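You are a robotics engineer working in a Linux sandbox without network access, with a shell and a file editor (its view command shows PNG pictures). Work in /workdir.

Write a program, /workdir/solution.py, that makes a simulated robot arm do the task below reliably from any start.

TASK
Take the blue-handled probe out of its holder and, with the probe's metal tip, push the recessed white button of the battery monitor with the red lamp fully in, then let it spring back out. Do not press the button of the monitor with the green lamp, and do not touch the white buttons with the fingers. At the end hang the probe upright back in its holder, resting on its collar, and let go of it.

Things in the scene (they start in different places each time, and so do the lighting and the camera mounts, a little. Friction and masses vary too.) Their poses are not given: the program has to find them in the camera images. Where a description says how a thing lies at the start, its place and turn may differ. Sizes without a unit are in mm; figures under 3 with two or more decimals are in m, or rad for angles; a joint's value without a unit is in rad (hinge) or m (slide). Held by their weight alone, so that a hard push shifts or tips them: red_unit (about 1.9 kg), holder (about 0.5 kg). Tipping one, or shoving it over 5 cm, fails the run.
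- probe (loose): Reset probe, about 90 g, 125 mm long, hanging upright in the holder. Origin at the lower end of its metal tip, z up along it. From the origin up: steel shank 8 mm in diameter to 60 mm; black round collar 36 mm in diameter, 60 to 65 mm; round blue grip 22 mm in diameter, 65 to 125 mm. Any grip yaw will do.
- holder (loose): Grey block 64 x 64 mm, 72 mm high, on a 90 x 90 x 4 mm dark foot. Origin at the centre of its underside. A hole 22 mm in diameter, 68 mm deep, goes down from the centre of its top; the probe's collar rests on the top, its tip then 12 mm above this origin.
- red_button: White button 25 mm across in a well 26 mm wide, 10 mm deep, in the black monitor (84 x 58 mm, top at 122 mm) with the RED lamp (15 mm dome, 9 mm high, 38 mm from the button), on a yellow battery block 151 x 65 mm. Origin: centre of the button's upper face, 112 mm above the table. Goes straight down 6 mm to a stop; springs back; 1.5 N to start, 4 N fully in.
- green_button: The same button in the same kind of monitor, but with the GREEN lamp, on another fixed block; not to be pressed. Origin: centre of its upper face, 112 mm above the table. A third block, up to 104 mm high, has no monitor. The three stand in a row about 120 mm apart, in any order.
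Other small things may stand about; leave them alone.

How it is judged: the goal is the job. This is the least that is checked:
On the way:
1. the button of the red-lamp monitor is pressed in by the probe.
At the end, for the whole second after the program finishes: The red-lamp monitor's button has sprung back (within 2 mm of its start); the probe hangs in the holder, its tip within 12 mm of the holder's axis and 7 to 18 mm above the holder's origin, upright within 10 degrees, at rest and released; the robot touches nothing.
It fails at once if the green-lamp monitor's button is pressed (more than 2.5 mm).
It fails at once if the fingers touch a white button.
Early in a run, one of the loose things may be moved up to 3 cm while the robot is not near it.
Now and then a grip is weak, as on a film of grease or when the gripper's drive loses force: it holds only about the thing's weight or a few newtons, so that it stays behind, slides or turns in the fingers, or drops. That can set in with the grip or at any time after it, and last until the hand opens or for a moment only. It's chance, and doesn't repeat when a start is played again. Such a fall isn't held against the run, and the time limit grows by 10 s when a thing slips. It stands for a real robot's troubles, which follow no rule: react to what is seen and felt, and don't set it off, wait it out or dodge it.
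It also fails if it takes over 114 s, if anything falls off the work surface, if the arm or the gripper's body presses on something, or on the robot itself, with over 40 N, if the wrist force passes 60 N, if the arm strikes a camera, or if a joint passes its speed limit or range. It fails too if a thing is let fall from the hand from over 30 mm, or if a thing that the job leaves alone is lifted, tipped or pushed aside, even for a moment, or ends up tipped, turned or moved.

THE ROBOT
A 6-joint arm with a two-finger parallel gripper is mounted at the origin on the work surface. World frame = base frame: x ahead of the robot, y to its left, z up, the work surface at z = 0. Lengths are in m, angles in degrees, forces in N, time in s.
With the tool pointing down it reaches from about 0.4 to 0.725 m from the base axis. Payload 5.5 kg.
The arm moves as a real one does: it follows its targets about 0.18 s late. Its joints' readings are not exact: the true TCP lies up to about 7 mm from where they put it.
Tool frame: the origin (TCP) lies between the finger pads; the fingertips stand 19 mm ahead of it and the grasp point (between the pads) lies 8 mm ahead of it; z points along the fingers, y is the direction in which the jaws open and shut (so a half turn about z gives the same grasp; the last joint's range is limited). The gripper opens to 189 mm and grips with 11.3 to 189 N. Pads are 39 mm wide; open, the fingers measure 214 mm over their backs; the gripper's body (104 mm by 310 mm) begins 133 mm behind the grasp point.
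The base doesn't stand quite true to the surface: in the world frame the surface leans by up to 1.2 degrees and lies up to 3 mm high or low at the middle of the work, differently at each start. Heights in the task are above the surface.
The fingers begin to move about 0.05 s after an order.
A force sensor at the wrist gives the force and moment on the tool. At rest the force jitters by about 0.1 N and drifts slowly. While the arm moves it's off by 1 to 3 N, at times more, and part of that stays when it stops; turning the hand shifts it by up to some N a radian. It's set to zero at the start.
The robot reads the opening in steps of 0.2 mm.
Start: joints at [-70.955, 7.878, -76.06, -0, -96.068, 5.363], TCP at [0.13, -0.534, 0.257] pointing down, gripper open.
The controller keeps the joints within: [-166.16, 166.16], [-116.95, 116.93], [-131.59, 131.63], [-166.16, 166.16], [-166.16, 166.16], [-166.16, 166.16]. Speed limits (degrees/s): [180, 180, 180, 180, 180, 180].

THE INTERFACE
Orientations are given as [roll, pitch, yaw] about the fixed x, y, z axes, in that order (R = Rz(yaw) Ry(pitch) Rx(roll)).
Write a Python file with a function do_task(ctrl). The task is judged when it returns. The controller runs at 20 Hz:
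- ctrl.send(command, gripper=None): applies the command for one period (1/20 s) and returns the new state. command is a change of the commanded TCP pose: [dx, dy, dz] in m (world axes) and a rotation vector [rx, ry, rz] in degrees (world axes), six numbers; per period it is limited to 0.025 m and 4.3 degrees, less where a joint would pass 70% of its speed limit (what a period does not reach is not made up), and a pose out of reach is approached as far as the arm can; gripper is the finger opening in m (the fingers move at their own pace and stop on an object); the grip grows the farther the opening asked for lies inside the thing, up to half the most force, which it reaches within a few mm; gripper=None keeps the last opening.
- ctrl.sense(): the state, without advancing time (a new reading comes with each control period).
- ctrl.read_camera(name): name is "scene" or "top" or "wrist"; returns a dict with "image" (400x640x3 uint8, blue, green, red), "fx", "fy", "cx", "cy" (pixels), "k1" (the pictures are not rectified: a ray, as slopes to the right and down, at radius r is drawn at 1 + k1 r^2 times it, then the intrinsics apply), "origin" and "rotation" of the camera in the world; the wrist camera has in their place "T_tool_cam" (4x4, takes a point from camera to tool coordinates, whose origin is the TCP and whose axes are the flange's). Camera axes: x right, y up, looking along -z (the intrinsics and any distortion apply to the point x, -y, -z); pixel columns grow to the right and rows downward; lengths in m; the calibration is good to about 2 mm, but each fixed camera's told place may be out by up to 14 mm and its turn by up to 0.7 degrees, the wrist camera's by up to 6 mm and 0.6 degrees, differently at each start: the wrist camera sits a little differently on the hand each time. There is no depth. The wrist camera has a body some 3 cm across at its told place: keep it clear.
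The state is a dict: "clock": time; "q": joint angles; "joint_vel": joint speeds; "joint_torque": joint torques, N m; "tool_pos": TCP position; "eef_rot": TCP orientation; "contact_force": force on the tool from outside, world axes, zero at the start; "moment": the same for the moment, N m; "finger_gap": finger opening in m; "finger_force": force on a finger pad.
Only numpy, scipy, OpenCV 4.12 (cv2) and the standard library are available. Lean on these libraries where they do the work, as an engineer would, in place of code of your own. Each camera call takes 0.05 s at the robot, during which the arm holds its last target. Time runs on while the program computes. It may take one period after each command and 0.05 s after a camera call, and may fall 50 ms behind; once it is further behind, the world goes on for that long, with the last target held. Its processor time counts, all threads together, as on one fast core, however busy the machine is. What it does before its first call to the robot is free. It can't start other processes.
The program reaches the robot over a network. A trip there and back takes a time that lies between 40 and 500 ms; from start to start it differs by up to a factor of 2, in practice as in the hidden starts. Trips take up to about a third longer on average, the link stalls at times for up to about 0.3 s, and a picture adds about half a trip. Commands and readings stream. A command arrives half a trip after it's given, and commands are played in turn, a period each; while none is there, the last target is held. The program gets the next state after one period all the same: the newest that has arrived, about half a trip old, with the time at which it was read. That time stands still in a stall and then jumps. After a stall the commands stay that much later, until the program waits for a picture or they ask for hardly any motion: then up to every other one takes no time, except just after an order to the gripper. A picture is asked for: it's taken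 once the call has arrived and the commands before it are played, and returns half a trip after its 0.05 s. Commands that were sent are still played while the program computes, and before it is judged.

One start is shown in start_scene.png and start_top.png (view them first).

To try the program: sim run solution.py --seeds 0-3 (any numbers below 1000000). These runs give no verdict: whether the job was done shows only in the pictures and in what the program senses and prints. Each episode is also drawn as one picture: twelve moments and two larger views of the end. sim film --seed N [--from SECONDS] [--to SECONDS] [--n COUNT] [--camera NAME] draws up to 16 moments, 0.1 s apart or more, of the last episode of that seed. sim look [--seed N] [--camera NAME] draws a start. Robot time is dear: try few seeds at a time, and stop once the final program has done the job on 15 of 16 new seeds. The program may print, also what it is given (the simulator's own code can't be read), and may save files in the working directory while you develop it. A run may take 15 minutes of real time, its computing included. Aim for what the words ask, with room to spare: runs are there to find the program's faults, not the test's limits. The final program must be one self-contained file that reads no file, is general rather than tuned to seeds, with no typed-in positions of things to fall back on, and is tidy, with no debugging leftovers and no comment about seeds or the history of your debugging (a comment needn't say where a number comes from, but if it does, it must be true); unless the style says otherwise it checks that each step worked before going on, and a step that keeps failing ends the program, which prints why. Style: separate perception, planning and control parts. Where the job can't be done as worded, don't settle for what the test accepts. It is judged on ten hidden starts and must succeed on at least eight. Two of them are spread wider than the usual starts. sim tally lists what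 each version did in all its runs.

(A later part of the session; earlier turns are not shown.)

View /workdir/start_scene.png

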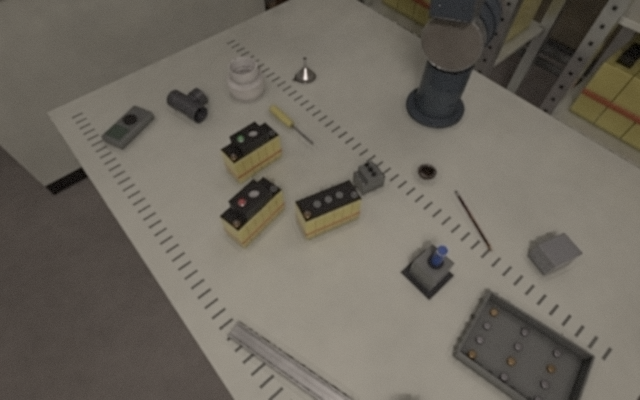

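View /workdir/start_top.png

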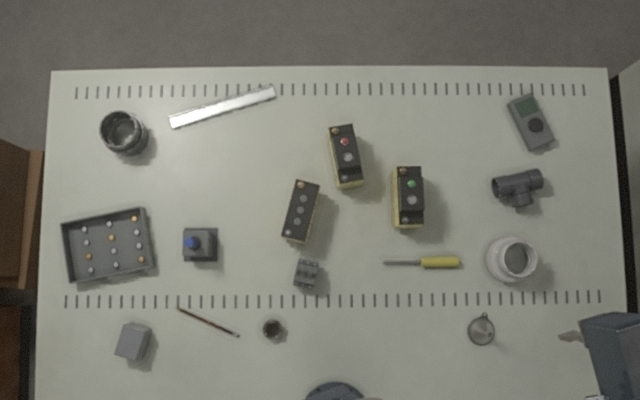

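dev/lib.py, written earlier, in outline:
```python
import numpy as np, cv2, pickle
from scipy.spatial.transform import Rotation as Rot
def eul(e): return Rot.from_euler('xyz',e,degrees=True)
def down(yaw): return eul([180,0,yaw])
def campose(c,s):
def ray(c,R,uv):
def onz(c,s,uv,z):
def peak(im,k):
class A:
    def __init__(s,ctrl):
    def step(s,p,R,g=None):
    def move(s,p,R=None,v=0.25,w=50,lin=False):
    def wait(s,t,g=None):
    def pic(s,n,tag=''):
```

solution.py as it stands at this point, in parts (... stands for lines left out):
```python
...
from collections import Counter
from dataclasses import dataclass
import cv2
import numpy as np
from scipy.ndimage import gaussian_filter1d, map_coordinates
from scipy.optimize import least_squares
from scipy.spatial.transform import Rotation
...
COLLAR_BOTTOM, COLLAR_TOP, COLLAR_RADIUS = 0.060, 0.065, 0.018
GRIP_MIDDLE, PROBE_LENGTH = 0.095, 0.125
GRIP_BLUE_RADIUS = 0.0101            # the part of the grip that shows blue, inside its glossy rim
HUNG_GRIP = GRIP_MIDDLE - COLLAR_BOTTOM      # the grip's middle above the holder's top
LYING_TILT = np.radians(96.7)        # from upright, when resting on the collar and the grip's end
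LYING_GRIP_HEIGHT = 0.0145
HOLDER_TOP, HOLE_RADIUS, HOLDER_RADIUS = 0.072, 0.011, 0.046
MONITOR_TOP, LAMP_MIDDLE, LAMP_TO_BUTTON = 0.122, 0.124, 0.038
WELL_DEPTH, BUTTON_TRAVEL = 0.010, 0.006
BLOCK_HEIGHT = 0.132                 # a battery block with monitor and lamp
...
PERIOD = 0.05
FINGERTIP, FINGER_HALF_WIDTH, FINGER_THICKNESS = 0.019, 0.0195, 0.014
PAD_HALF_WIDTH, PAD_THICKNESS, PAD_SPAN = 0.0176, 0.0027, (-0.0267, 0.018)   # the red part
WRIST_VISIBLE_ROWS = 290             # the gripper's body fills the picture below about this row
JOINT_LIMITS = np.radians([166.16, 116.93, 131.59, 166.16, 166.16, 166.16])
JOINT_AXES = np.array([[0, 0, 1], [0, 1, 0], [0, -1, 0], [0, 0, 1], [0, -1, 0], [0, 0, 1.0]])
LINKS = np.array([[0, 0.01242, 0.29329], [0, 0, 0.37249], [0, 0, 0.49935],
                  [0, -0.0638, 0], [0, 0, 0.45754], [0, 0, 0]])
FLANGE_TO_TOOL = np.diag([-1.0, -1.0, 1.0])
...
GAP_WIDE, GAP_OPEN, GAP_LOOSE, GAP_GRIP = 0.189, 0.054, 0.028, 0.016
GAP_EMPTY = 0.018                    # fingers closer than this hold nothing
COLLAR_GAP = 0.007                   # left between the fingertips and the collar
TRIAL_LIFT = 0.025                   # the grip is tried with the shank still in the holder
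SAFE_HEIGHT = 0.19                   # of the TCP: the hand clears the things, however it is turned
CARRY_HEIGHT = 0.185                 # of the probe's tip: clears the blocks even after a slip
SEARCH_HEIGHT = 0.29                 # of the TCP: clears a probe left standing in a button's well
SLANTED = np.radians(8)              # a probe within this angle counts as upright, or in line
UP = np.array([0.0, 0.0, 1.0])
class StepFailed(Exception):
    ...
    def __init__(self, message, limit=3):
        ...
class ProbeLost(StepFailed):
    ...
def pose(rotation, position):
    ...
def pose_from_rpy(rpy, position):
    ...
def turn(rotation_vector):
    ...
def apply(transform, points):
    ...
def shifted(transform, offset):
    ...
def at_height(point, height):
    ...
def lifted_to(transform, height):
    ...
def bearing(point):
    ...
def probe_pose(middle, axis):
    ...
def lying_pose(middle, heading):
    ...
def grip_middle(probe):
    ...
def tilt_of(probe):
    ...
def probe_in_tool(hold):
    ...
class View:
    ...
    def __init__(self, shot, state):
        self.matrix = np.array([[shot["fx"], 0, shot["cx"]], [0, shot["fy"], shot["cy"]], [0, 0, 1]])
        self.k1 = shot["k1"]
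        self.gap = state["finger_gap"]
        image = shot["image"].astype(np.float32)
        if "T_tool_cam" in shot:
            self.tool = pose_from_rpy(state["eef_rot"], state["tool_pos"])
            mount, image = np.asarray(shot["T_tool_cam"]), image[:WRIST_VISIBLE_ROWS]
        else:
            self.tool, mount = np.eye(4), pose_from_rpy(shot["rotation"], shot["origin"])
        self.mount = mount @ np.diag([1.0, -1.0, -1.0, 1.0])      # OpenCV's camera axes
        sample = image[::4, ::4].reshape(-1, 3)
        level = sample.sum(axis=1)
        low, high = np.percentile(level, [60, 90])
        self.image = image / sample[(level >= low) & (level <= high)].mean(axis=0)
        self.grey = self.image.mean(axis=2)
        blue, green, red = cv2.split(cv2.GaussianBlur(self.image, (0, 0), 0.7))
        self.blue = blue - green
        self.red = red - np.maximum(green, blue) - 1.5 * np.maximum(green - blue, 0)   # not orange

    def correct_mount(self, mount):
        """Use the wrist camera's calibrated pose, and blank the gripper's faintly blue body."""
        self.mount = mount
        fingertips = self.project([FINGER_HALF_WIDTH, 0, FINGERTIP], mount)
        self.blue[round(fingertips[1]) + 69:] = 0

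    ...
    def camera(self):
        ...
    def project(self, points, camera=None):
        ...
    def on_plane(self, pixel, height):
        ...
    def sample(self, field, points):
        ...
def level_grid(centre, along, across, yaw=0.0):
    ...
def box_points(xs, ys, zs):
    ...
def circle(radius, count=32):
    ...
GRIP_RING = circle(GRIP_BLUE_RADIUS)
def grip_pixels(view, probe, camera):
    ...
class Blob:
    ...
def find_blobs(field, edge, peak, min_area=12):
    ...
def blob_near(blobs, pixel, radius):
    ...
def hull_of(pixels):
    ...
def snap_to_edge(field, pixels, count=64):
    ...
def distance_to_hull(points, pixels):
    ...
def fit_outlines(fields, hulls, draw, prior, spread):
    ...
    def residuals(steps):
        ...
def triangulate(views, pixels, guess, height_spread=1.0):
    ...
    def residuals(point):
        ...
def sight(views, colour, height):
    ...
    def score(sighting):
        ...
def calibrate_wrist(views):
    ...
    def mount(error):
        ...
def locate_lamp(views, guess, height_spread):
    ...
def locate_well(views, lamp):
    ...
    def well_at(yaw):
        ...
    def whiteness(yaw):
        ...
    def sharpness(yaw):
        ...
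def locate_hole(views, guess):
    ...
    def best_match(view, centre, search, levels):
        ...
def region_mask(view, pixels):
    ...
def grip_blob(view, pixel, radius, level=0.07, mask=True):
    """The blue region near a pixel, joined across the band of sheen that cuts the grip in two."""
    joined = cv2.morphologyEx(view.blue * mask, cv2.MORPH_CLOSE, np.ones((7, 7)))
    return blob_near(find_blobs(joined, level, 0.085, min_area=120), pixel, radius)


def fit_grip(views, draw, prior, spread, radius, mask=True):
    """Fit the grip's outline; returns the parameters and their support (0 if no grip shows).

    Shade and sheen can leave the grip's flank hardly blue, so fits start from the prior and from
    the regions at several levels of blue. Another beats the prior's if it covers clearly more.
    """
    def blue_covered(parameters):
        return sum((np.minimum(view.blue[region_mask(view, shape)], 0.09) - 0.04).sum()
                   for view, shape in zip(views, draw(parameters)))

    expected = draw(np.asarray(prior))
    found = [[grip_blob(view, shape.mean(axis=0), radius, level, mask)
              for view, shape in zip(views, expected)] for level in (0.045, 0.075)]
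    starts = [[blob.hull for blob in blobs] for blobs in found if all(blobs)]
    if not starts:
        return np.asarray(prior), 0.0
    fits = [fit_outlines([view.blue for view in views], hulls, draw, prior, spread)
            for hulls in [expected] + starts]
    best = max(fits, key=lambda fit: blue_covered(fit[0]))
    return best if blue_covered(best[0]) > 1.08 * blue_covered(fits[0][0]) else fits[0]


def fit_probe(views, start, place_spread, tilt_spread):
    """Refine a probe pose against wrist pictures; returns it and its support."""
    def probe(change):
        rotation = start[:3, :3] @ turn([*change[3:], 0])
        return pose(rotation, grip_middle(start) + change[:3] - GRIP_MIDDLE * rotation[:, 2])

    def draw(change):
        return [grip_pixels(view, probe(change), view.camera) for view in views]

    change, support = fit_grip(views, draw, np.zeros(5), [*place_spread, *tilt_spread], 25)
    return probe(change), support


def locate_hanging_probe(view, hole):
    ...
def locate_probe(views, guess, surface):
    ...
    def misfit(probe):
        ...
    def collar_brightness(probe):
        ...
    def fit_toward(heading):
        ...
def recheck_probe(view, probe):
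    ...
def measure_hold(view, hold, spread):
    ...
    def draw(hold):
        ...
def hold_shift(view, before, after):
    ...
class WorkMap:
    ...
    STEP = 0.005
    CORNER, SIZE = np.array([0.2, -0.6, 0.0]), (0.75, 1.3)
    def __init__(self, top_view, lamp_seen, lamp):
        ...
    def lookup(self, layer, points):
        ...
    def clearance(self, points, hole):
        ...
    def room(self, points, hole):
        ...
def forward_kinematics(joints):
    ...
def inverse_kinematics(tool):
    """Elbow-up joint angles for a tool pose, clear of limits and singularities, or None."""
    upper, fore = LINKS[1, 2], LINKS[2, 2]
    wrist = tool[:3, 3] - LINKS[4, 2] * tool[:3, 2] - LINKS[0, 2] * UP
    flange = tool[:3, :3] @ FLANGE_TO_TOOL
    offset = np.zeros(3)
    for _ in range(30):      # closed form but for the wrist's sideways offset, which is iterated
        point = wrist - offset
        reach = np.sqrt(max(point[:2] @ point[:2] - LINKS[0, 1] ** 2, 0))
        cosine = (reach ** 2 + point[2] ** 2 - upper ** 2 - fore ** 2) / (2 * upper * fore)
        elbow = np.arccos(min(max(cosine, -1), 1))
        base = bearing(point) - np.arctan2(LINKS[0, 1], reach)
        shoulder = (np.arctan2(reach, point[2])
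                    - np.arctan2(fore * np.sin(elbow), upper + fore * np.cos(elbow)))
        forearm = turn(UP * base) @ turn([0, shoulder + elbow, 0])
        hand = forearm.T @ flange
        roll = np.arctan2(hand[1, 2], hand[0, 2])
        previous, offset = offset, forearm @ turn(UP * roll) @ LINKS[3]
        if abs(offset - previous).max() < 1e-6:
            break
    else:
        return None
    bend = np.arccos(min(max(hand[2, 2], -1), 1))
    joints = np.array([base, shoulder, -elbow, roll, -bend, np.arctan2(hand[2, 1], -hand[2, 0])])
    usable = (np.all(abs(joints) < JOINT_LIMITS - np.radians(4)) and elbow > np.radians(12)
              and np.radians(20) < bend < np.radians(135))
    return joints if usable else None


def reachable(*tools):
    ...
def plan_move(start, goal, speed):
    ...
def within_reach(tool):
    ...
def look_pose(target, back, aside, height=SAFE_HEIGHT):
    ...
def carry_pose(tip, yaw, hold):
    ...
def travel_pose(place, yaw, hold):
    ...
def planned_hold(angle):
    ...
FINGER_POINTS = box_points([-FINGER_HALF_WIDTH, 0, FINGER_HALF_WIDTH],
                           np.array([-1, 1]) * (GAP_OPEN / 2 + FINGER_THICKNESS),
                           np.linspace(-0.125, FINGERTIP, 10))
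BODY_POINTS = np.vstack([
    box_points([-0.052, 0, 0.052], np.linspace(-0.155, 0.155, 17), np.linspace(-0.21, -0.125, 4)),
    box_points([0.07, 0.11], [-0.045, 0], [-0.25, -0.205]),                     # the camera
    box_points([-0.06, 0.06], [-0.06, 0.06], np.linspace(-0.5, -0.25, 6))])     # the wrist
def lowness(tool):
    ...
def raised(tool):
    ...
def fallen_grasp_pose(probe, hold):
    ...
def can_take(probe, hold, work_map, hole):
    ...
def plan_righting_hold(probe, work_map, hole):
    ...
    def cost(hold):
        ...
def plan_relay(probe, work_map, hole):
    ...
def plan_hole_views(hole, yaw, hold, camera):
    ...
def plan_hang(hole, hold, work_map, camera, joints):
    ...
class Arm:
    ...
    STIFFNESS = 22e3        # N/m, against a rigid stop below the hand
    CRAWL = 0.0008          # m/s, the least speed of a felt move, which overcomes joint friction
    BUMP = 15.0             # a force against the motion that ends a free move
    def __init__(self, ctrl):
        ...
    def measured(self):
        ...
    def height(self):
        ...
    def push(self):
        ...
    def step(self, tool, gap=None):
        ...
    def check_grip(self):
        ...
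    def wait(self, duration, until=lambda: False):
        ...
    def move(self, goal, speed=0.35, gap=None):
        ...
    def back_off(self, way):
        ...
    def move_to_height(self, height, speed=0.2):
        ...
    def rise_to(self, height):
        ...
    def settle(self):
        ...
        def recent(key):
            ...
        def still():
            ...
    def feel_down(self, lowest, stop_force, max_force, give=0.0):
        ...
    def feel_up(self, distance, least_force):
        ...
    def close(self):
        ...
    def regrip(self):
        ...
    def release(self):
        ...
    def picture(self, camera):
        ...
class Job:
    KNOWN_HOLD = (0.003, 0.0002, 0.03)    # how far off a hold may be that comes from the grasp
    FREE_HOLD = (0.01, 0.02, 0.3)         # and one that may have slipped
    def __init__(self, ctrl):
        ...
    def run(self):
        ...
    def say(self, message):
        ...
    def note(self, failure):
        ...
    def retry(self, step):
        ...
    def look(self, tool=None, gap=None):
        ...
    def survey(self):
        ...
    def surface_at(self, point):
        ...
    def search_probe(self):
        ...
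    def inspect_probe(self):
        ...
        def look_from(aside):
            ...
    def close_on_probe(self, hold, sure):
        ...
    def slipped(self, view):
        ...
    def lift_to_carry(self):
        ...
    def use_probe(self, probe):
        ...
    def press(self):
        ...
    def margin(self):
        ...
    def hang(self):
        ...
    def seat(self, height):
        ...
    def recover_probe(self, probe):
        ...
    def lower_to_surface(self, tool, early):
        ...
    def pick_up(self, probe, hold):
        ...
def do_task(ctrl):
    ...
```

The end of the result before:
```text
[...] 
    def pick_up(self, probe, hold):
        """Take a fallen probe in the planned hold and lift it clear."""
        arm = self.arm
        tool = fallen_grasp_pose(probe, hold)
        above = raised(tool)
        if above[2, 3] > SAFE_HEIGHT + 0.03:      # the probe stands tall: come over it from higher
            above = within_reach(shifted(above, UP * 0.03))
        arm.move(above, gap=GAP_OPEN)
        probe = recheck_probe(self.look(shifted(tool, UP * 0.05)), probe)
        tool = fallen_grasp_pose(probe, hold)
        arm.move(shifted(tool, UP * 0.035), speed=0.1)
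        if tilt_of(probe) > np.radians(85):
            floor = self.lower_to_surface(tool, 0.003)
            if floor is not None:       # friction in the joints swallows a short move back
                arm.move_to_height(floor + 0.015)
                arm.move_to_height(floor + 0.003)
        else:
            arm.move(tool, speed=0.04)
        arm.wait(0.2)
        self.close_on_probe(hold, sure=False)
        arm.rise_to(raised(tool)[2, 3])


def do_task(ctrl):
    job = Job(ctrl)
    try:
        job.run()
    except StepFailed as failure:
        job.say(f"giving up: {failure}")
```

```bash
cd /workdir && cp solution.py dev/v3.py && cat dev/t5.py dev/t11.py dev/fA.py dev/rec.py dev/mont.py; ls data | head -80; sim tally
```

```text
import sys,pickle,time;sys.path.insert(0,'/workdir')
from solution import *
np.set_printoptions(suppress=True,linewidth=200,precision=3)
rng=np.random.default_rng(0);ims=[]
for f in sys.argv[1:]:
    log,pics,m=pickle.load(open(f,'rb'))
    V=[View(p[2],p[3]) for p in pics[:11]]
    for v in V[2:]: v.mount=m
    ls=sight(V[:2],'red',.125);l=locate_lamp(V[2:4],ls,1);H=WorkMap(V[0],ls,l)
    p=locate_probe(V[4:6],sight(V[:2],'blue',.107));hole=grip_middle(p)-UP*HUNG_GRIP
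    print(f,'hole',(locate_hole([V[9]],hole)-hole)*1e3,(locate_hole([V[9]],hole+[.025,-.02,0])-hole)*1e3,(locate_hole([V[9]],hole+[-.03,0,0])-hole)*1e3,[[round(float(b.peak),2) for b in find_blobs(v.blue,.09,.1)[:3]] for v in V[:5]])
    c=Counter();tm=0
    for k in range(30):
        pos=hole+(l-hole)*rng.uniform(0,1)+np.r_[rng.normal(0,.08,2),0];pos[2]=hole[2]-.072+.0145
        pr=lying_pose(pos,rng.uniform(0,6.28))
        if H.clearance(apply(pr,np.outer(np.linspace(0,.125,6),UP)),hole)<0: continue
        t=time.process_time()
        h=plan_righting_hold(pr,H,hole);r='direct'
        try:
            if h is None: h,pr=plan_relay(pr,H,hole);h=plan_righting_hold(pr,H,hole);r='relay'
            q=inverse_kinematics(raised(fallen_grasp_pose(pr,h)))
            y,looks=plan_hang(hole,h,H,V[2],q)
            c[r,round(np.degrees(h[2]))]+=1
        except StepFailed as e: c[str(e)[:30]]+=1
        tm=max(tm,time.process_time()-t)
    print(dict(c),tm)
    im=cv2.applyColorMap(np.clip(H.bare_radius*2500,0,255).astype(np.uint8),cv2.COLORMAP_VIRIDIS);im[H.blocks>0]=(0,0,255)
    ims.append(cv2.resize(im[::-1,::-1],None,fx=2.3,fy=2.3))
cv2.imwrite('/workdir/data/m.png',np.vstack([np.hstack(ims[:2]),np.hstack(ims[2:4])]))
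import sys,pickle,time,glob;sys.path.insert(0,'/workdir')
import solution as S
from solution import *
np.set_printoptions(suppress=True,linewidth=200,precision=2)
fo=S.fit_outlines
def fo2(*a):
    r=fo(*a);print('     ',r[0]*[1e3,1e3,57.3],r[1]);return r
S.fit_outlines=fo2
log,pics,m=pickle.load(open('data/r6cb4d7.pkl','rb'));h=planned_hold(np.radians(60));ims=[[],[]]
for i in (15,16,17,18):
    v=View(pics[i][2],pics[i][3]);v.correct_mount(m);print(i);r=measure_hold(v,h,Job.FREE_HOLD)
    if i==15: h=r
    B=np.s_[140:290,290:410];im=cv2.resize(pics[i][2]['image'][B],None,fx=3,fy=3)
    if r is not None:
      for p in hull_of(grip_pixels(v,probe_in_tool(r),v.mount)): cv2.circle(im,tuple(((p-[290,140]+.5)*3).astype(int)),1,(0,255,0))
    ims[0].append(im);ims[1].append(cv2.resize(cv2.applyColorMap(np.clip(v.blue[B]*700+70,0,255).astype(np.uint8),cv2.COLORMAP_TURBO),None,fx=3,fy=3))
cv2.imwrite('data/m.png',np.vstack([np.hstack(r) for r in ims]))
import sys; sys.path.insert(0,'/workdir/dev')
from fault import *
do_task=make(lambda j,p: np.linalg.norm((p-j.hole)[:2])>0.07,0.026,10)
"""dev wrapper: runs solution.py and records states and pictures"""
import sys,pickle,time,os,traceback,glob,numpy as np
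sys.path.insert(0,'/workdir')
import solution
class Rec:
    def __init__(s,c): s.c=c;s.log=[];s.pics=[];s.job=None
    def sense(s): return s.c.sense()
    def send(s,cmd,gripper=None):
        st=s.c.send(cmd,gripper=gripper);s.log.append((s.job.arm.target[:3,3]+np.array(cmd[:3]),gripper,st));return st
    def read_camera(s,n):
        c=s.c.read_camera(n);st=s.c.sense();s.pics.append(('%.1f'%st['clock'],n,c,st));return c
def do_task(ctrl,cls=Rec):
    r=cls(ctrl);job=solution.Job(r);r.job=job
    try: job.run()
    except solution.StepFailed as f: job.say(f'giving up: {f}')
    except Exception: traceback.print_exc(file=sys.stdout)
    finally:
      n='/workdir/data/r%s.pkl'%os.urandom(3).hex()
      pickle.dump((r.log,r.pics,None if job.camera is None else job.camera.mount),open(n,'wb'));print(n)
import pickle,sys,cv2,numpy as np
log,pics=pickle.load(open(sys.argv[1],'rb'))[:2]
idx=[int(x) for x in sys.argv[2].split(',')]
sc=float(sys.argv[3]) if len(sys.argv)>3 else 1
ims=[]
for i in idx:
    im=pics[i][2]['image']
    if sc>1:
        im=cv2.resize(im[120:310,220:450],None,fx=sc,fy=sc,interpolation=cv2.INTER_CUBIC)
    im=im.copy();cv2.putText(im,f'{i} {pics[i][0]}',(5,20),0,0.6,(0,255,255),2);ims.append(im)
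while len(ims)%2: ims.append(ims[0]*0)
cv2.imwrite(sys.argv[4] if len(sys.argv)>4 else 'data/m.png',np.vstack([np.hstack(ims[i:i+2]) for i in range(0,len(ims),2)]))
e0_1799219169087.pkl
e1.pkl
e2.pkl
m.png
m2.png
r0302b6.pkl
r0a7f47.pkl
r1412ff.pkl
r203419.pkl
r203962.pkl
r568a15.pkl
r5fdbcd.pkl
r6cb4d7.pkl
r7654b7.pkl
r7bc30f.pkl
r9d3c1c.pkl
ra42536.pkl
ra44283.pkl
ra74c02.pkl
rd6087c.pkl
re2f119.pkl
re433b0.pkl
rfaa97c.pkl
version 1, dev/e0.py: 1 runs, on seeds 0; peak wrist force 3 N, highest fall 0 mm, largest shift of a thing to be left alone 0 mm
version 2, dev/e1.py: 1 runs, on seeds 1; peak wrist force 24 N, highest fall 0 mm, largest shift of a thing to be left alone 0 mm
version 3, dev/e2.py: 1 runs, on seeds 2; peak wrist force 2 N, highest fall 0 mm, largest shift of a thing to be left alone 0 mm
version 4, dev/rec.py: 3 runs, on seeds 0-2; peak wrist force 12 N, highest fall 32 mm, largest shift of a thing to be left alone 0 mm
version 5, dev/rec.py: 4 runs, on seeds 2-5; peak wrist force 15 N, highest fall 0 mm, largest shift of a thing to be left alone 0 mm
version 6, dev/fA.py: 5 runs, on seeds 3,5,12-13; peak wrist force 63 N, highest fall 156 mm, largest shift of a thing to be left alone 2 mm
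version 7, dev/fC.py: 1 runs, on seeds 6; peak wrist force 12 N, highest fall 0 mm, largest shift of a thing to be left alone 0 mm
version 8, dev/fD.py: 1 runs, on seeds 7; peak wrist force 18 N, highest fall 0 mm, largest shift of a thing to be left alone 0 mm
version 9, dev/fB.py: 4 runs, on seeds 8-10; peak wrist force 18 N, highest fall 9 mm, largest shift of a thing to be left alone 0 mm
version 10, dev/fE.py: 1 runs, on seeds 11; peak wrist force 45 N, highest fall 283 mm, largest shift of a thing to be left alone 0 mm
The program as it stands hasn't run.
```

```bash
cd /workdir && python3 dev/t11.py; cat dev/t10.py dev/t8.py dev/fault.py dev/fD.py
```

View /workdir/data/m.png

```text
15
      [-6.78 16.37 56.56] 0.546875
      [-6.77 16.36 56.64] 0.546875
      [-6.78 16.33 56.52] 0.546875
16
      [-7.34 15.6  61.4 ] 0.640625
      [  6.1  -10.9   19.92] 0.671875
      [  3.13 -25.9   55.56] 0.53125
17
      [-7.22 15.26 61.39] 0.640625
      [  6.02 -10.54  20.43] 0.65625
      [  2.78 -23.79  56.75] 0.53125
18
      [-6.65 14.9  60.21] 0.578125
      [-6.58 14.99 63.23] 0.578125
      [-6.65 15.07 59.62] 0.578125
import sys,pickle,time,glob;sys.path.insert(0,'/workdir')
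import solution as S
from solution import *
np.set_printoptions(suppress=True,linewidth=200,precision=2)
sup=[];fo=S.fit_outlines;fg=S.fit_grip
def fo2(*a):
    r=fo(*a);sup.append(r[1]);return r
def fg2(*a):
    r=fg(*a);sup.append(r[1]);return r
S.fit_outlines=fo2;S.fit_grip=fg2
mm=cv2.minMaxLoc;sc=[]
def mm2(a):
    r=mm(a);sc.append(r[1]);return r
cv2.minMaxLoc=mm2
for f in sys.argv[1:]:
    log,pics,m=pickle.load(open(f,'rb'))
    if pics[4][1]=='top': continue
    V=[View(p[2],p[3]) for p in pics]
    calibrate_wrist(V[2:4]);cal=sup[-1]
    for v,p in zip(V,pics):
        if p[1]=='wrist': v.correct_mount(m)
    ls=sight(V[:2],'red',.125);l=locate_lamp(V[2:4],ls,1);w=locate_well(V[2:4],l)
    pk=lambda v,c:[round(float(b.peak),2) for b in find_blobs(getattr(v,c),.09,.1) if b.area<2500][:2]
    lb=[blob_near(find_blobs(v.red,.16,.25,40),v.project(l),10) for v in V[2:4]]
    disc=np.vstack([circle(0.003, 6), circle(0.006, 12), circle(0.009, 18)]);su=np.vstack([circle(0.016), circle(0.019)])
    wh=[np.mean([v.sample(v.grey,c+disc).mean()-np.percentile(v.sample(v.grey,c+su),80) for v in V[2:4]]) for c in [w]+[l-UP*.002+turn(UP*a)@(w-l)*[1,1,0] for a in np.arange(.7,5.6,.1)]]
    p=locate_probe(V[4:6],sight(V[:2],'blue',.107),0);hole=grip_middle(p)-UP*HUNG_GRIP
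    hs=[];sh=[];ref=None;sc.clear()
    for v in V[6:]:
        if .018<v.gap<.023 and v.tool[2,2]<-.99 and ref is not False:
            h=measure_hold(v,planned_hold(0) if ref is None else ref,Job.FREE_HOLD);hs.append(sup[-1])
            if h is None: continue
            ref=h if ref is None else ref;sh.append(hold_shift(v,ref,h))
            if v.tool[2,3]>.25 and np.linalg.norm(v.tool[:2,3]-hole[:2])<.05: locate_hole([v],hole)
        elif ref is not None and v.gap>.03: ref=False
    print(f[5:-4],'red',pk(V[0],'red'),pk(V[1],'red'),'blue',pk(V[0],'blue'),pk(V[1],'blue'),'cal %.2f'%cal,'lamp',[(round(float(b.peak),2),int(b.area)) for b in lb],'white %.2f/%.2f'%(wh[0],max(wh[1:])),'hold',np.array(hs),np.array(sh),'hole',np.array(sc[-2:]))
import sys,pickle,time;sys.path.insert(0,'/workdir')
from solution import *
np.set_printoptions(suppress=True,linewidth=200,precision=1)
for f,g,sf,sets in(('rd6087c',[.498,.093,.015],.003,((9,10),(13,14),(17,18),(22,23),(4,5))),('ra74c02',[.476,.065,.015],.008,((9,10),(4,5))),('r203962',[.595,.309,.022],.008,((13,14),(16,17),(4,5))),('r203419',[.6226,.498,.014],.002,((13,14),(4,5)))):
    log,pics,m=pickle.load(open(f'data/{f}.pkl','rb'))
    def W(i):
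        v=View(pics[i][2],pics[i][3]);v.correct_mount(m);return v
    for ii in sets:
        V=[W(i) for i in ii];gg=np.array(g) if ii[0]>4 else sight([View(pics[0][2],pics[0][3])],'blue',.107)
        t=time.process_time();p=locate_probe(V,gg,sf);print(f,ii,grip_middle(p)*1e3,np.degrees([tilt_of(p),bearing(p[:3,2])]),'%.2f'%(time.process_time()-t),fit_probe(V,p,[.001]*3,[.01]*2)[1])
        if ii==(9,10): p=recheck_probe(W(11),p);print('   re',grip_middle(p)*1e3,np.degrees([tilt_of(p),bearing(p[:3,2])]))
        if ii[0]>4:
            p=locate_probe(V,gg,-.1);print('   free',grip_middle(p)*1e3,np.degrees([tilt_of(p),bearing(p[:3,2])]))
    if f=='ra74c02':
        for i,a in((12,96.7),(14,65),(15,65),(16,65)):
            h=planned_hold(np.radians(a));print(i,h*[1e3,1e3,57.3],measure_hold(W(i),h,Job.KNOWN_HOLD)*[1e3,1e3,57.3],measure_hold(W(i),h,Job.FREE_HOLD)*[1e3,1e3,57.3])
"""dev only: inject a loose grip once, when cond(job, target) first holds"""
import sys; sys.path.insert(0,'/workdir/dev')
import rec, numpy as np
def make(cond,gap,periods):
    class F(rec.Rec):
        left=None
        def send(s,cmd,gripper=None):
            j=s.job
            if s.left is None and j.arm.holding and cond(j,j.arm.target[:3,3]):
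                s.left=periods;gripper=gap;print('   INJECT at',j.arm.state['clock'],j.arm.target[:3,3])
            elif s.left is not None and s.left>0:
                s.left-=1
                if s.left==0 and gripper is None and j.arm.holding: gripper=0.016
            return super().send(cmd,gripper)
    return lambda ctrl: rec.do_task(ctrl,F)
import sys; sys.path.insert(0,'/workdir/dev')
from fault import *
do_task=make(lambda j,p: np.linalg.norm((p-j.hole)[:2])>0.07,0.0235,1)
```

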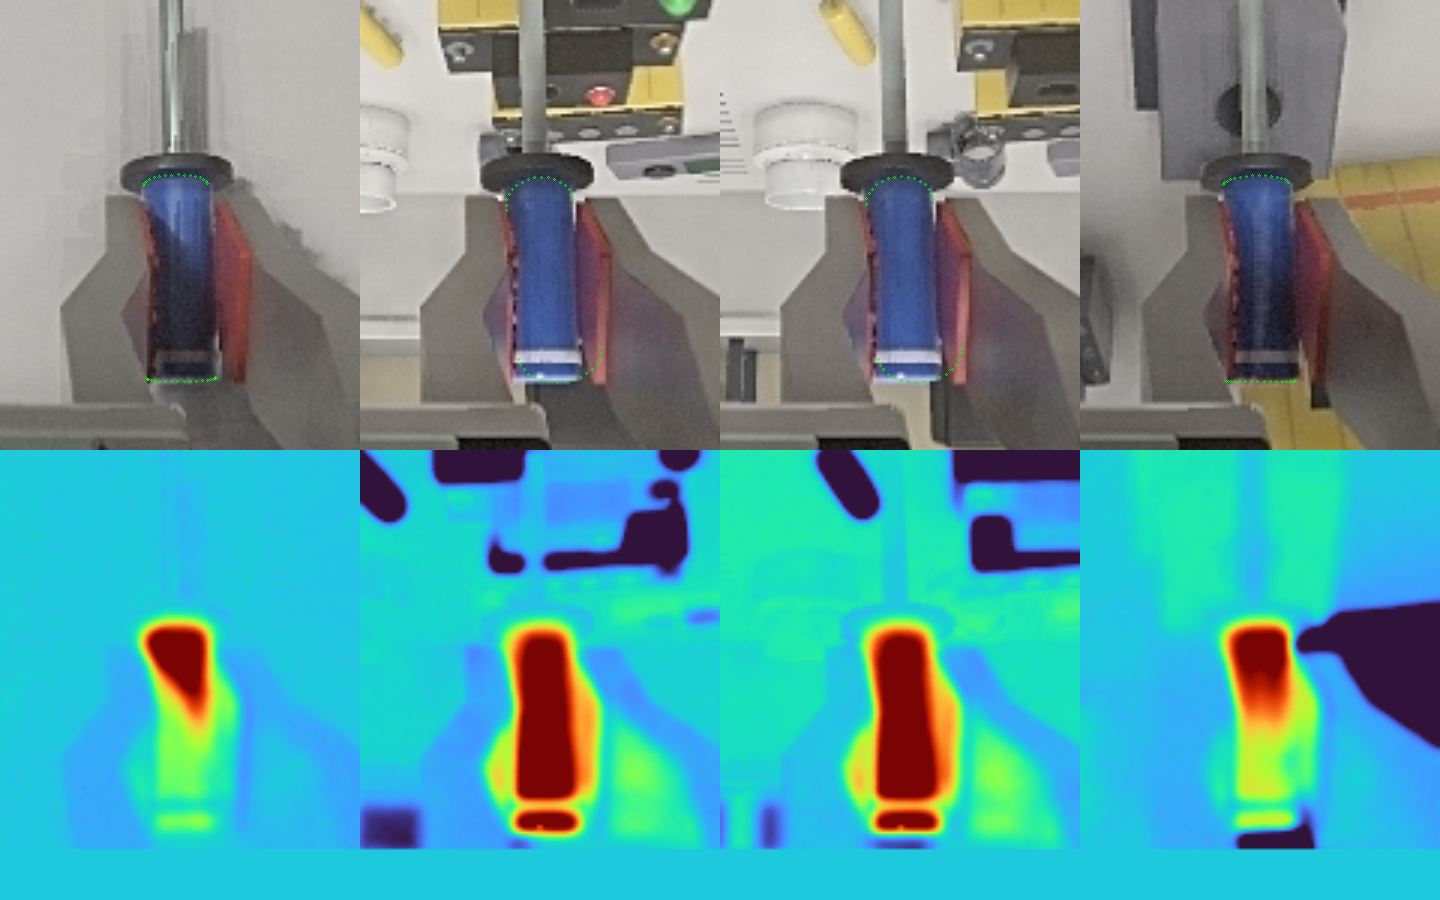

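```bash
cd /workdir && cat > dev/t12.py <<'E'
import sys,pickle;sys.path.insert(0,'/workdir')
from solution import *
rows=[[],[],[],[]]
for f,i in (('r6cb4d7',15),('r6cb4d7',16),('r6cb4d7',18),('r6cb4d7',6),('ra42536',7),('r7654b7',8),('r7bc30f',9),('r568a15',8)):
    log,pics,m=pickle.load(open(f'data/{f}.pkl','rb'))
    v=View(pics[i][2],pics[i][3]);v.correct_mount(m)
    b,g,r=cv2.split(cv2.GaussianBlur(v.image,(0,0),.7))
    fp=v.project([0,0,0],m).astype(int);B=np.s_[130:290,fp[0]-45:fp[0]+45]
    rows[0].append(cv2.resize(pics[i][2]['image'][B],None,fx=2,fy=2))
    for k,F in enumerate((b-g,b-np.maximum(g,r),b-g-0.5*np.maximum(r-g,0))):
        rows[k+1].append(cv2.resize(cv2.applyColorMap(np.clip(F[B]*700+70,0,255).astype(np.uint8),cv2.COLORMAP_TURBO),None,fx=2,fy=2))
cv2.imwrite('data/m.png',np.vstack([np.hstack(r) for r in rows]))
E
python3 dev/t12.py
```

View /workdir/data/m.png

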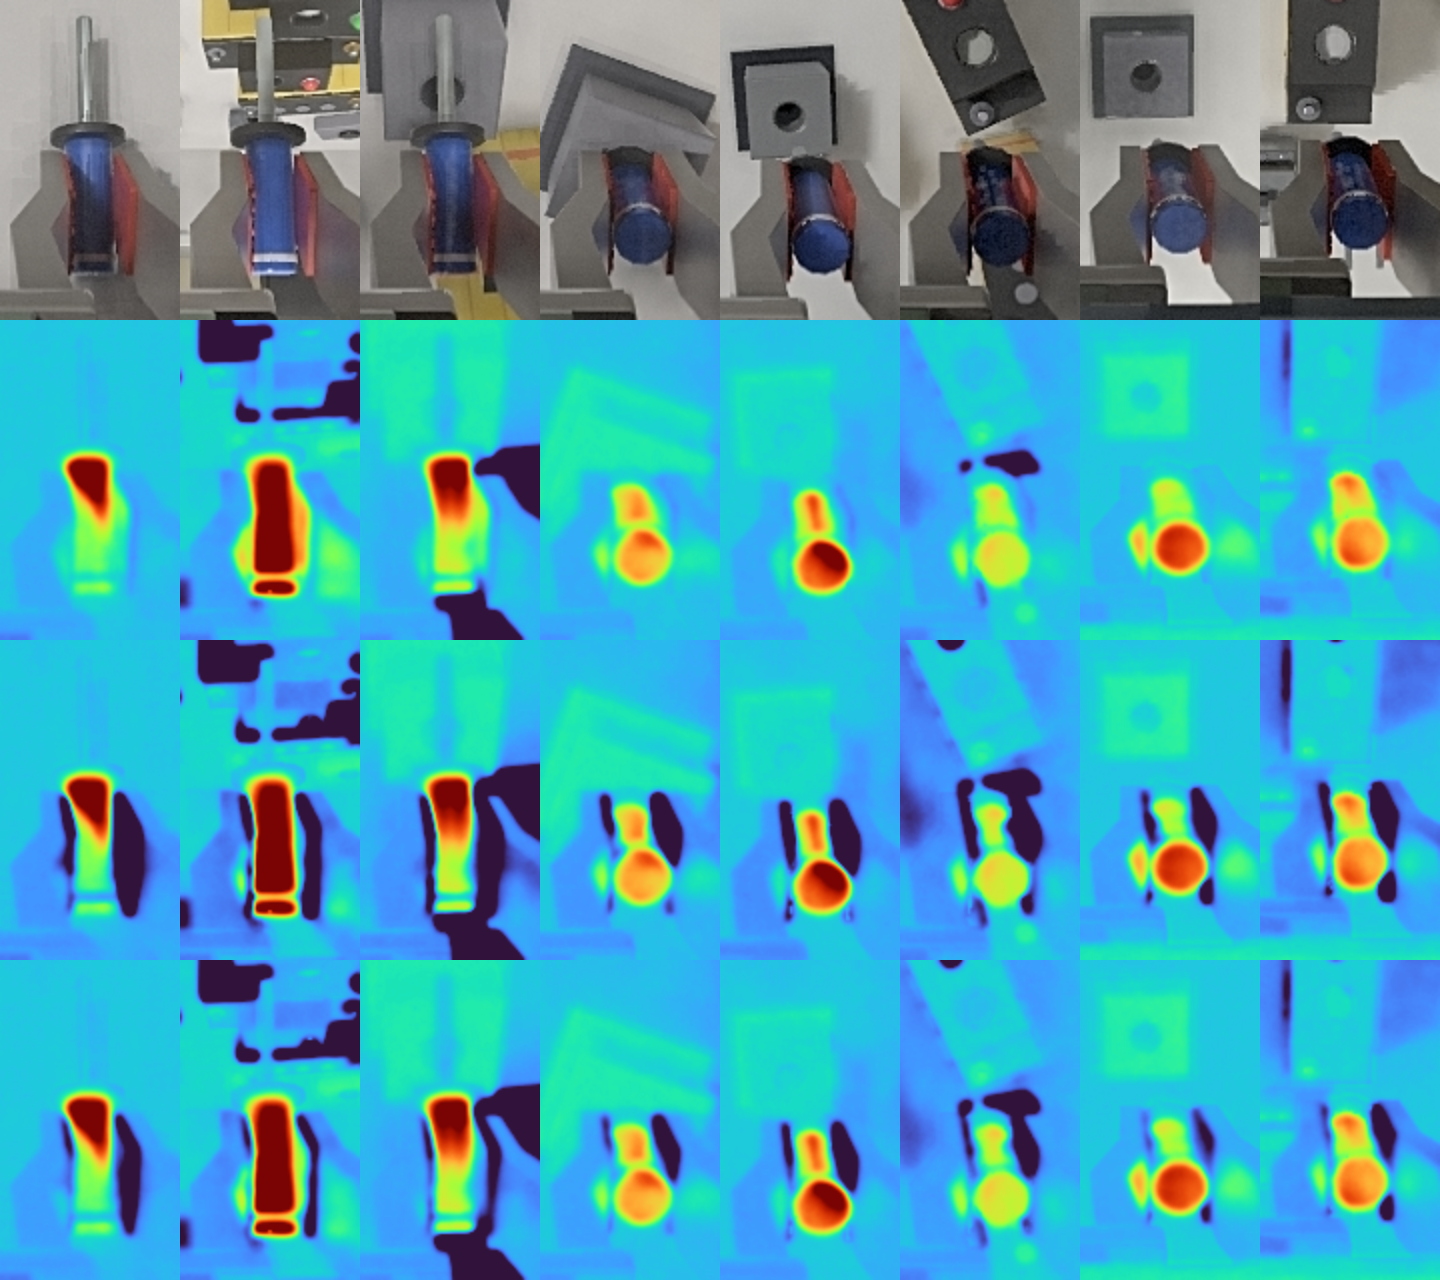

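```bash
cd /workdir && python3 dev/t10.py data/r*.pkl > /tmp/before.txt 2>&1; cat > /tmp/ed.py <<'E'
s=open('/workdir/solution.py').read()
def rep(a,b):
    global s
    assert s.count(a)==1,(s.count(a),a)
    s=s.replace(a,b)
def between(a,b,new):
    global s
    i=s.index(a);j=s.index(b,i);s=s[:i]+new+s[j:]
rep("np.radians(20) < bend < np.radians(135))","np.radians(20) < bend < np.radians(120))      # bent more, the hand nears the forearm")
rep("""        self.blue = blue - green
""","""        self.blue = blue - green
        self.pure_blue = np.maximum(blue - np.maximum(green, red), 0)   # not its sheen on the red pads
""")
rep("""        fingertips = self.project([FINGER_HALF_WIDTH, 0, FINGERTIP], mount)
        self.blue[round(fingertips[1]) + 69:] = 0
""","""        body = round(self.project([FINGER_HALF_WIDTH, 0, FINGERTIP], mount)[1]) + 69
        self.blue[body:] = self.pure_blue[body:] = 0
""")
rep("cv2.morphologyEx(view.blue * mask, cv2.MORPH_CLOSE","cv2.morphologyEx(view.blue * (view.pure_blue > 0.01) * mask, cv2.MORPH_CLOSE")
rep("np.minimum(view.blue[region_mask(view, shape)], 0.09)","np.minimum(view.pure_blue[region_mask(view, shape)], 0.09)")
open('/workdir/solution.py','w').write(s)
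E
python3 /tmp/ed.py; python3 dev/t11.py;  python3 dev/t10.py data/r*.pkl > /tmp/after.txt 2>&1; cut -c1-7,100- /tmp/before.txt | grep -o '^.......\|hold.*' | paste - - ; echo;  grep -o '^.......\|hold.*' /tmp/after.txt | paste - -; python3 dev/t8.py
```

```text
15
      [-6.78 16.37 56.56] 0.546875
      [-6.78 16.38 56.59] 0.546875
      [-6.78 16.36 56.52] 0.546875
16
      [-7.34 15.6  61.4 ] 0.640625
      [-7.33 15.   61.34] 0.625
      [-7.03 14.29 61.33] 0.640625
17
      [-7.22 15.26 61.39] 0.640625
      [-7.17 14.92 61.36] 0.640625
      [ 4.25 -6.66 22.33] 0.59375
18
      [-6.65 14.9  60.21] 0.578125
      [-6.66 14.92 60.19] 0.578125
      [-6.65 14.92 60.18] 0.578125
r0302b6	hold [0.73 0.72 0.67] [0.   0.18 0.2 ] hole []
r1412ff	hold [0.81 0.81 0.77 0.81] [0.   0.06 3.21 3.78] hole [0.89 0.8 ]
r203419	hold [0.78 0.66] [0.  0.5] hole [0.92 0.84]
r203962	hold [0.75 0.72 0.72 0.72] [0.   0.18 0.41 0.38] hole [0.91 0.83]
r568a15	hold [0.75 0.75 0.78 0.75] [0.   0.4  0.35 0.3 ] hole [0.9  0.84]
r5fdbcd	hold [0.83 0.8  0.75] [0.   0.25 0.05] hole []
r6cb4d7	hold [0.72 0.69] [0.   0.15] hole []
r7654b7	hold [0.73 0.73 0.73 0.73] [0.   0.23 0.64 0.24] hole [0.89 0.81]
r7bc30f	hold [0.73 0.77 0.72 0.75] [0.   0.15 0.46 0.15] hole [0.89 0.84]
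r9d3c1c	hold [0.77 0.77] [0.   0.09] hole []
ra42536	hold [0.73 0.72 0.69 0.72] [0.   0.11 0.2  0.15] hole [0.9  0.82]
ra44283	hold [0.75 0.77 0.78] [0.   0.03 0.24] hole []
ra74c02	hold [0.77 0.77] [0.   0.26] hole []
rd6087c	hold [0.77 0.75] [0.   0.16] hole []
re2f119	hold [0.67] [0.] hole []
re433b0	hold [0.69 0.67 0.73] [0.   0.16 0.16] hole []
rfaa97c	hold [0.69 0.7 ] [0.  0.2] hole []

r0302b6	hold [0.73 0.72 0.67] [0.   0.18 0.2 ] hole []
r1412ff	hold [0.81 0.81 0.77 0.81] [0.   0.06 3.21 3.78] hole [0.89 0.8 ]
r203419	hold [0.78 0.78] [ 0.   24.74] hole [0.92 0.84]
r203962	hold [0.75 0.72 0.72 0.72] [0.   0.18 0.41 0.38] hole [0.91 0.83]
r568a15	hold [0.75 0.75 0.78 0.75] [0.   0.4  0.35 0.3 ] hole [0.9  0.84]
r5fdbcd	hold [0.83 0.8  0.75] [0.   0.25 0.05] hole []
r6cb4d7	hold [0.72 0.69] [0.   0.15] hole []
r7654b7	hold [0.73 0.73 0.73 0.73] [0.   0.23 0.64 0.24] hole [0.89 0.81]
r7bc30f	hold [0.73 0.77 0.72 0.75] [0.   0.15 0.46 0.15] hole [0.89 0.84]
r9d3c1c	hold [0.77 0.77] [0.   0.09] hole []
ra42536	hold [0.73 0.72 0.69 0.72] [0.   0.11 0.2  0.15] hole [0.9  0.82]
ra44283	hold [0.75 0.77 0.78] [0.   0.03 0.24] hole []
ra74c02	hold [0.77 0.77] [0.   0.26] hole []
rd6087c	hold [0.77 0.75] [0.   0.16] hole []
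re2f119	hold [0.67] [0.] hole []
re433b0	hold [0.69 0.67 0.73] [0.   0.16 0.16] hole []
rfaa97c	hold [0.69 0.7 ] [0.  0.2] hole []
rd6087c (9, 10) [498.4  94.5  17. ] [ 96.7 -72.5] 1.44 0.984375
   re [498.4  95.1  16.9] [ 96.7 -71.9]
   free [497.8  93.9  11.2] [ 95.4 -72.5]
rd6087c (13, 14) [498.1  94.2  16.9] [ 96.7 -72.6] 1.34 0.984375
   free [497.5  93.2   9.2] [ 93.4 -72.1]
rd6087c (17, 18) [498.2  94.2  16.9] [ 96.7 -72.8] 1.27 0.984375
   free [497.6  93.6  10.4] [ 94.5 -72.6]
rd6087c (22, 23) [497.   94.1  16.9] [ 96.7 -72.3] 1.39 0.984375
   free [496.2  93.6   9.3] [ 95.3 -72. ]
rd6087c (4, 5) [532.4 235.6 110. ] [   1.5 -164.9] 0.45 0.96875
ra74c02 (9, 10) [477.5  65.9  21.9] [ 96.7 -93. ] 2.08 0.953125
   re [476.8  68.2  21.4] [ 96.7 -91.5]
   free [476.2  65.9  11.5] [ 98.8 -92. ]
ra74c02 (4, 5) [477.9 257.7 115.1] [   0.5 -102.5] 0.63 0.9375
12 [-4.5 12.2 96.7] [ 1.1 12.2 97.4] [ 2.  10.8 98.4]
14 [-4.3 15.6 65. ] [-3.2 15.6 64.4] [ 4.9 21.9 60.6]
15 [-4.3 15.6 65. ] [-3.4 15.6 64.8] [-3.3 14.7 63.3]
16 [-4.3 15.6 65. ] [-3.2 15.6 64.7] [-2.8 13.2 63.2]
r203962 (13, 14) [595.4 308.8  22.4] [96.7 23.7] 1.49 1.0
   free [595.5 308.8  22.1] [92.8 23.8]
r203962 (16, 17) [595.  308.9  22.8] [96.7 23.4] 1.62 1.0
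   free [595.1 309.   23.4] [92.2 23.8]
r203962 (4, 5) [442.4 235.  115.6] [  0.6 -83.7] 0.52 0.9375
r203419 (13, 14) [623.1 498.5  15.8] [96.7 65.1] 1.36 1.0
   free [622.6 498.1  11.4] [95.9 65.2]
r203419 (4, 5) [553.4 337.3 109. ] [ 0.7 45.9] 0.50 0.96875
```

```bash
cd /workdir && cat > dev/t13.py <<'E'
import sys,pickle;sys.path.insert(0,'/workdir')
import solution as S
from solution import *
np.set_printoptions(suppress=True,linewidth=200,precision=2)
fo=S.fit_outlines;fits=[]
def fo2(*a):
    r=fo(*a);fits.append(r);return r
S.fit_outlines=fo2
log,pics,m=pickle.load(open(sys.argv[1],'rb'));h=planned_hold(np.radians(float(sys.argv[3])));ims=[[],[]]
idx=[int(x) for x in sys.argv[2].split(',')]
for i in idx:
    v=View(pics[i][2],pics[i][3]);v.correct_mount(m);fits.clear();r=measure_hold(v,h,Job.FREE_HOLD);print(i,pics[i][0],v.gap,v.tool[:3,3])
    for p,s in fits: print('   ',p*[1e3,1e3,57.3],s,(np.minimum(v.pure_blue[region_mask(v,grip_pixels(v,probe_in_tool(p),v.mount))],.09)-.04).sum())
    if i==idx[0]: h=r
    B=np.s_[140:290,280:400];im=cv2.resize(pics[i][2]['image'][B],None,fx=3,fy=3)
    if r is not None:
      for p in hull_of(grip_pixels(v,probe_in_tool(r),v.mount)): cv2.circle(im,tuple(((p-[280,140]+.5)*3).astype(int)),1,(0,255,0))
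    ims[0].append(im);ims[1].append(cv2.resize(cv2.applyColorMap(np.clip(v.pure_blue[B]*700+70,0,255).astype(np.uint8),cv2.COLORMAP_TURBO),None,fx=3,fy=3))
cv2.imwrite('data/m.png',np.vstack([np.hstack(r) for r in ims]))
E
python3 dev/t13.py data/r203419.pkl 6,7,8 0
```

View /workdir/data/m.png

```text
6 13.3 0.02077 [0.55 0.34 0.11]
    [ 0.47 -4.25 -1.77] 0.78125 40.97569
    [ 0.48 -4.28 -1.78] 0.78125 40.97569
    [ 0.48 -4.28 -1.78] 0.78125 40.97569
7 15.4 0.02077 [0.55 0.34 0.27]
    [ 0.52 -3.85 -1.19] 0.65625 25.627338
    [ 0.52 -3.85 -1.19] 0.65625 25.627338
    [-11.6   -4.96 -25.05] 0.78125 27.806713
8 17.1 0.02077 [0.54 0.22 0.28]
    [ 0.08 -2.9  -1.8 ] 0.703125 24.083538
    [ 0.02 -2.79 -1.79] 0.703125 24.083538
    [-0.   -2.73 -1.79] 0.703125 24.083538
```

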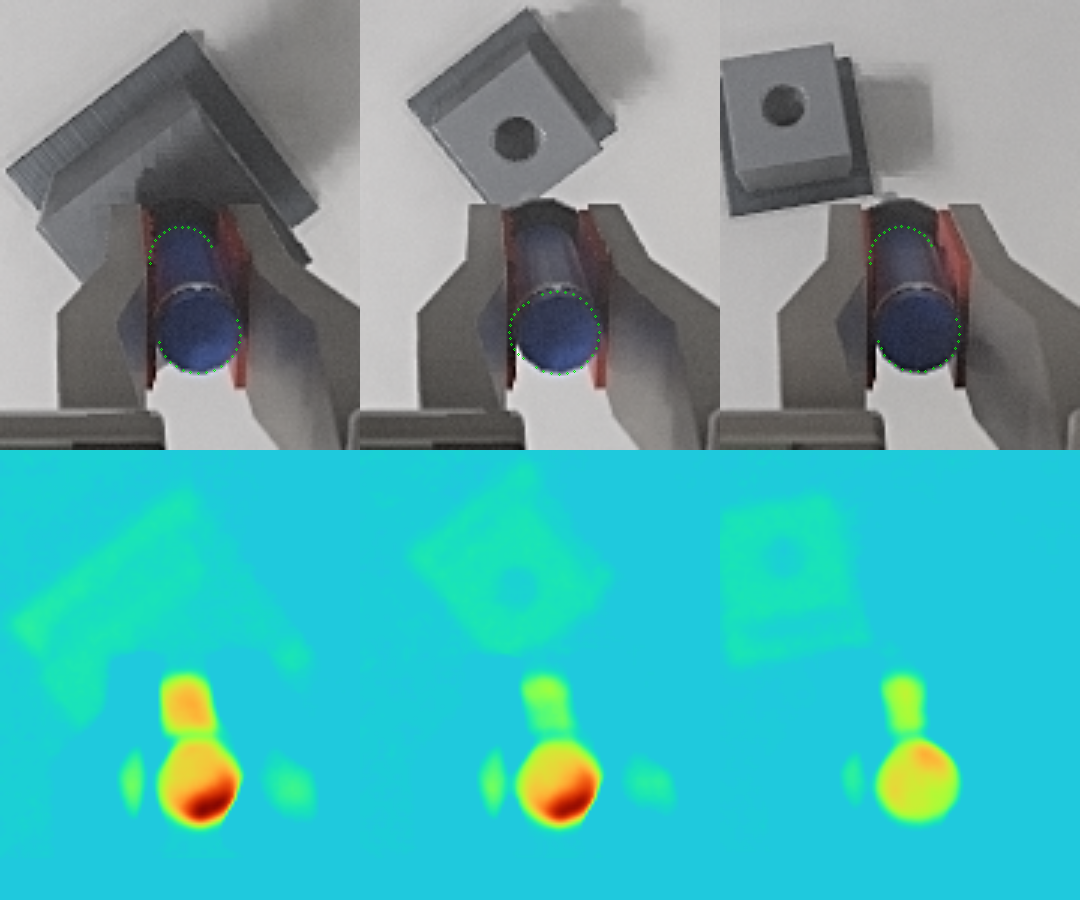

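```bash
cd /workdir && cat > /tmp/lib.py <<'E'
s=open('/workdir/solution.py').read()
def rep(a,b):
    global s
    assert s.count(a)==1,(s.count(a),a)
    s=s.replace(a,b)
def between(a,b,new):
    global s
    i=s.index(a);j=s.index(b,i);s=s[:i]+new+s[j:]
def save(): open('/workdir/solution.py','w').write(s)
E
cat > /tmp/ed.py <<'E'
from lib import *
rep("""        self.pure_blue = np.maximum(blue - np.maximum(green, red), 0)   # not its sheen on the red pads
""","""        self.not_purple = blue - red > 0.01       # the red pads mirror the grip in purple
""")
rep("""        body = round(self.project([FINGER_HALF_WIDTH, 0, FINGERTIP], mount)[1]) + 69
        self.blue[body:] = self.pure_blue[body:] = 0
""","""        fingertips = self.project([FINGER_HALF_WIDTH, 0, FINGERTIP], mount)
        self.blue[round(fingertips[1]) + 69:] = 0
""")
rep("(view.pure_blue > 0.01)","view.not_purple")
between("    def blue_covered(parameters):","    expected = draw(",'''    gains = [np.minimum(view.blue - 0.04, 0.05 * view.not_purple) for view in views]

    def blue_covered(parameters):
        return sum(gain[region_mask(view, shape)].sum()
                   for view, gain, shape in zip(views, gains, draw(parameters)))

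''')
save()
E
cd /tmp && python3 ed.py && cd /workdir && cat > dev/t14.py <<'E'
import sys,pickle,glob;sys.path.insert(0,'/workdir')
import solution as S
from solution import *
np.set_printoptions(suppress=True,linewidth=200,precision=2)
fo=S.fit_outlines;fits=[]
def fo2(*a):
    r=fo(*a);fits.append(r);return r
S.fit_outlines=fo2
rng=np.random.default_rng(0);res=[]
for f in sorted(glob.glob('data/r*.pkl')):
    log,pics,m=pickle.load(open(f,'rb'));ref=None;out=[]
    for i,p in enumerate(pics):
        if p[1]!='wrist': continue
        g=p[3]['finger_gap']
        if not .018<g<.023:
            if ref is not None: break
            continue
        v=View(p[2],p[3]);v.correct_mount(m)
        cov=lambda h:np.minimum(v.blue-.04,.05*v.not_purple)[region_mask(v,grip_pixels(v,probe_in_tool(h),v.mount))].sum()
        fits.clear();h=measure_hold(v,planned_hold(0) if ref is None else ref,Job.FREE_HOLD)
        if h is None: out.append('None');continue
        if ref is None: ref=h
        alt=[(round(float(cov(a)/cov(fits[0][0])),2),round(s-fits[0][1],2)) for a,s in fits[1:] if hold_shift(v,a,fits[0][0])>1.5]
        out.append('%.1f/%.2f'%(hold_shift(v,ref,h),fits[0][1])+(str(np.array(alt).tolist()) if alt else ''))
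        for k in range(3):
            d=np.array([rng.normal(0,.002),rng.uniform(-.025,.008),rng.normal(0,.15)*(k>0)])
            fits.clear();h2=measure_hold(v,h+d,Job.FREE_HOLD)
            res.append((hold_shift(v,h,h+d),hold_shift(v,h,fits[0][0]),fits[0][1],99 if h2 is None else hold_shift(v,h,h2)))
    print(f[5:-4],*out)
res=np.array(res);bad=res[res[:,1]>1.5];print(len(res),'prior fit off:',len(bad),'its support',np.sort(bad[:,2]));print('final off',res[res[:,3]>1.5])
E
python3 dev/t14.py; python3 dev/t11.py
```

```text
r0302b6 0.0/0.73 0.2/0.72 0.2/0.67
r0a7f47 0.0/0.69 0.5/0.69 0.7/0.75
r1412ff 0.0/0.81 0.1/0.81 3.2/0.77 3.8/0.81
r203419 0.0/0.78 0.5/0.66[[0.9, 0.12]] 0.4/0.70 0.5/0.69
r203962 0.0/0.75 0.2/0.72 0.4/0.72 0.4/0.72
r568a15 0.0/0.75 0.4/0.75 0.4/0.78 0.3/0.75
r5fdbcd 0.0/0.83 0.2/0.80 0.0/0.75
r6cb4d7 0.0/0.72 0.2/0.69
r7654b7 0.0/0.73 0.2/0.73 0.6/0.73 0.2/0.73
r7bc30f 0.0/0.73 0.2/0.77 0.5/0.72 0.2/0.75
r9d3c1c 0.0/0.77 0.1/0.77
ra42536 0.0/0.73 0.1/0.72 0.2/0.69 0.1/0.72
ra44283 0.0/0.75 0.0/0.77 0.2/0.78
ra74c02 0.0/0.77 0.3/0.77
rd6087c 0.0/0.77 0.2/0.75
re2f119 0.0/0.67
re433b0 0.0/0.69 0.2/0.67 0.2/0.73
rfaa97c 0.0/0.69 0.2/0.70
162 prior fit off: 35 its support [0.23 0.27 0.28 0.3  0.3  0.31 0.34 0.38 0.39 0.39 0.41 0.41 0.41 0.42 0.42 0.44 0.44 0.44 0.45 0.45 0.45 0.45 0.47 0.47 0.48 0.48 0.48 0.5  0.5  0.53 0.53 0.53 0.55 0.7  0.75]
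final off [[23.1  38.32  0.31 99.  ]
 [15.68  2.25  0.44 99.  ]
 [17.08 45.69  0.45 45.69]
 [16.75 32.29  0.41 99.  ]
 [31.91 46.85  0.42 99.  ]
 [24.81 25.55  0.27 99.  ]
 [14.77  3.11  0.5   3.11]
 [14.55  2.76  0.7   2.76]
 [15.35  5.86  0.48  5.86]
 [12.36  1.89  0.48  1.89]
 [16.83 26.31  0.45 99.  ]
 [23.11 40.63  0.28 99.  ]]
15
      [-6.78 16.37 56.56] 0.546875
      [-6.78 16.38 56.59] 0.546875
      [-6.78 16.36 56.52] 0.546875
16
      [-7.34 15.6  61.4 ] 0.640625
      [-7.33 15.   61.34] 0.625
      [-7.03 14.29 61.33] 0.640625
17
      [-7.22 15.26 61.39] 0.640625
      [-7.17 14.92 61.36] 0.640625
      [ 4.25 -6.66 22.33] 0.59375
18
      [-6.65 14.9  60.21] 0.578125
      [-6.66 14.92 60.19] 0.578125
      [-6.65 14.92 60.18] 0.578125
```

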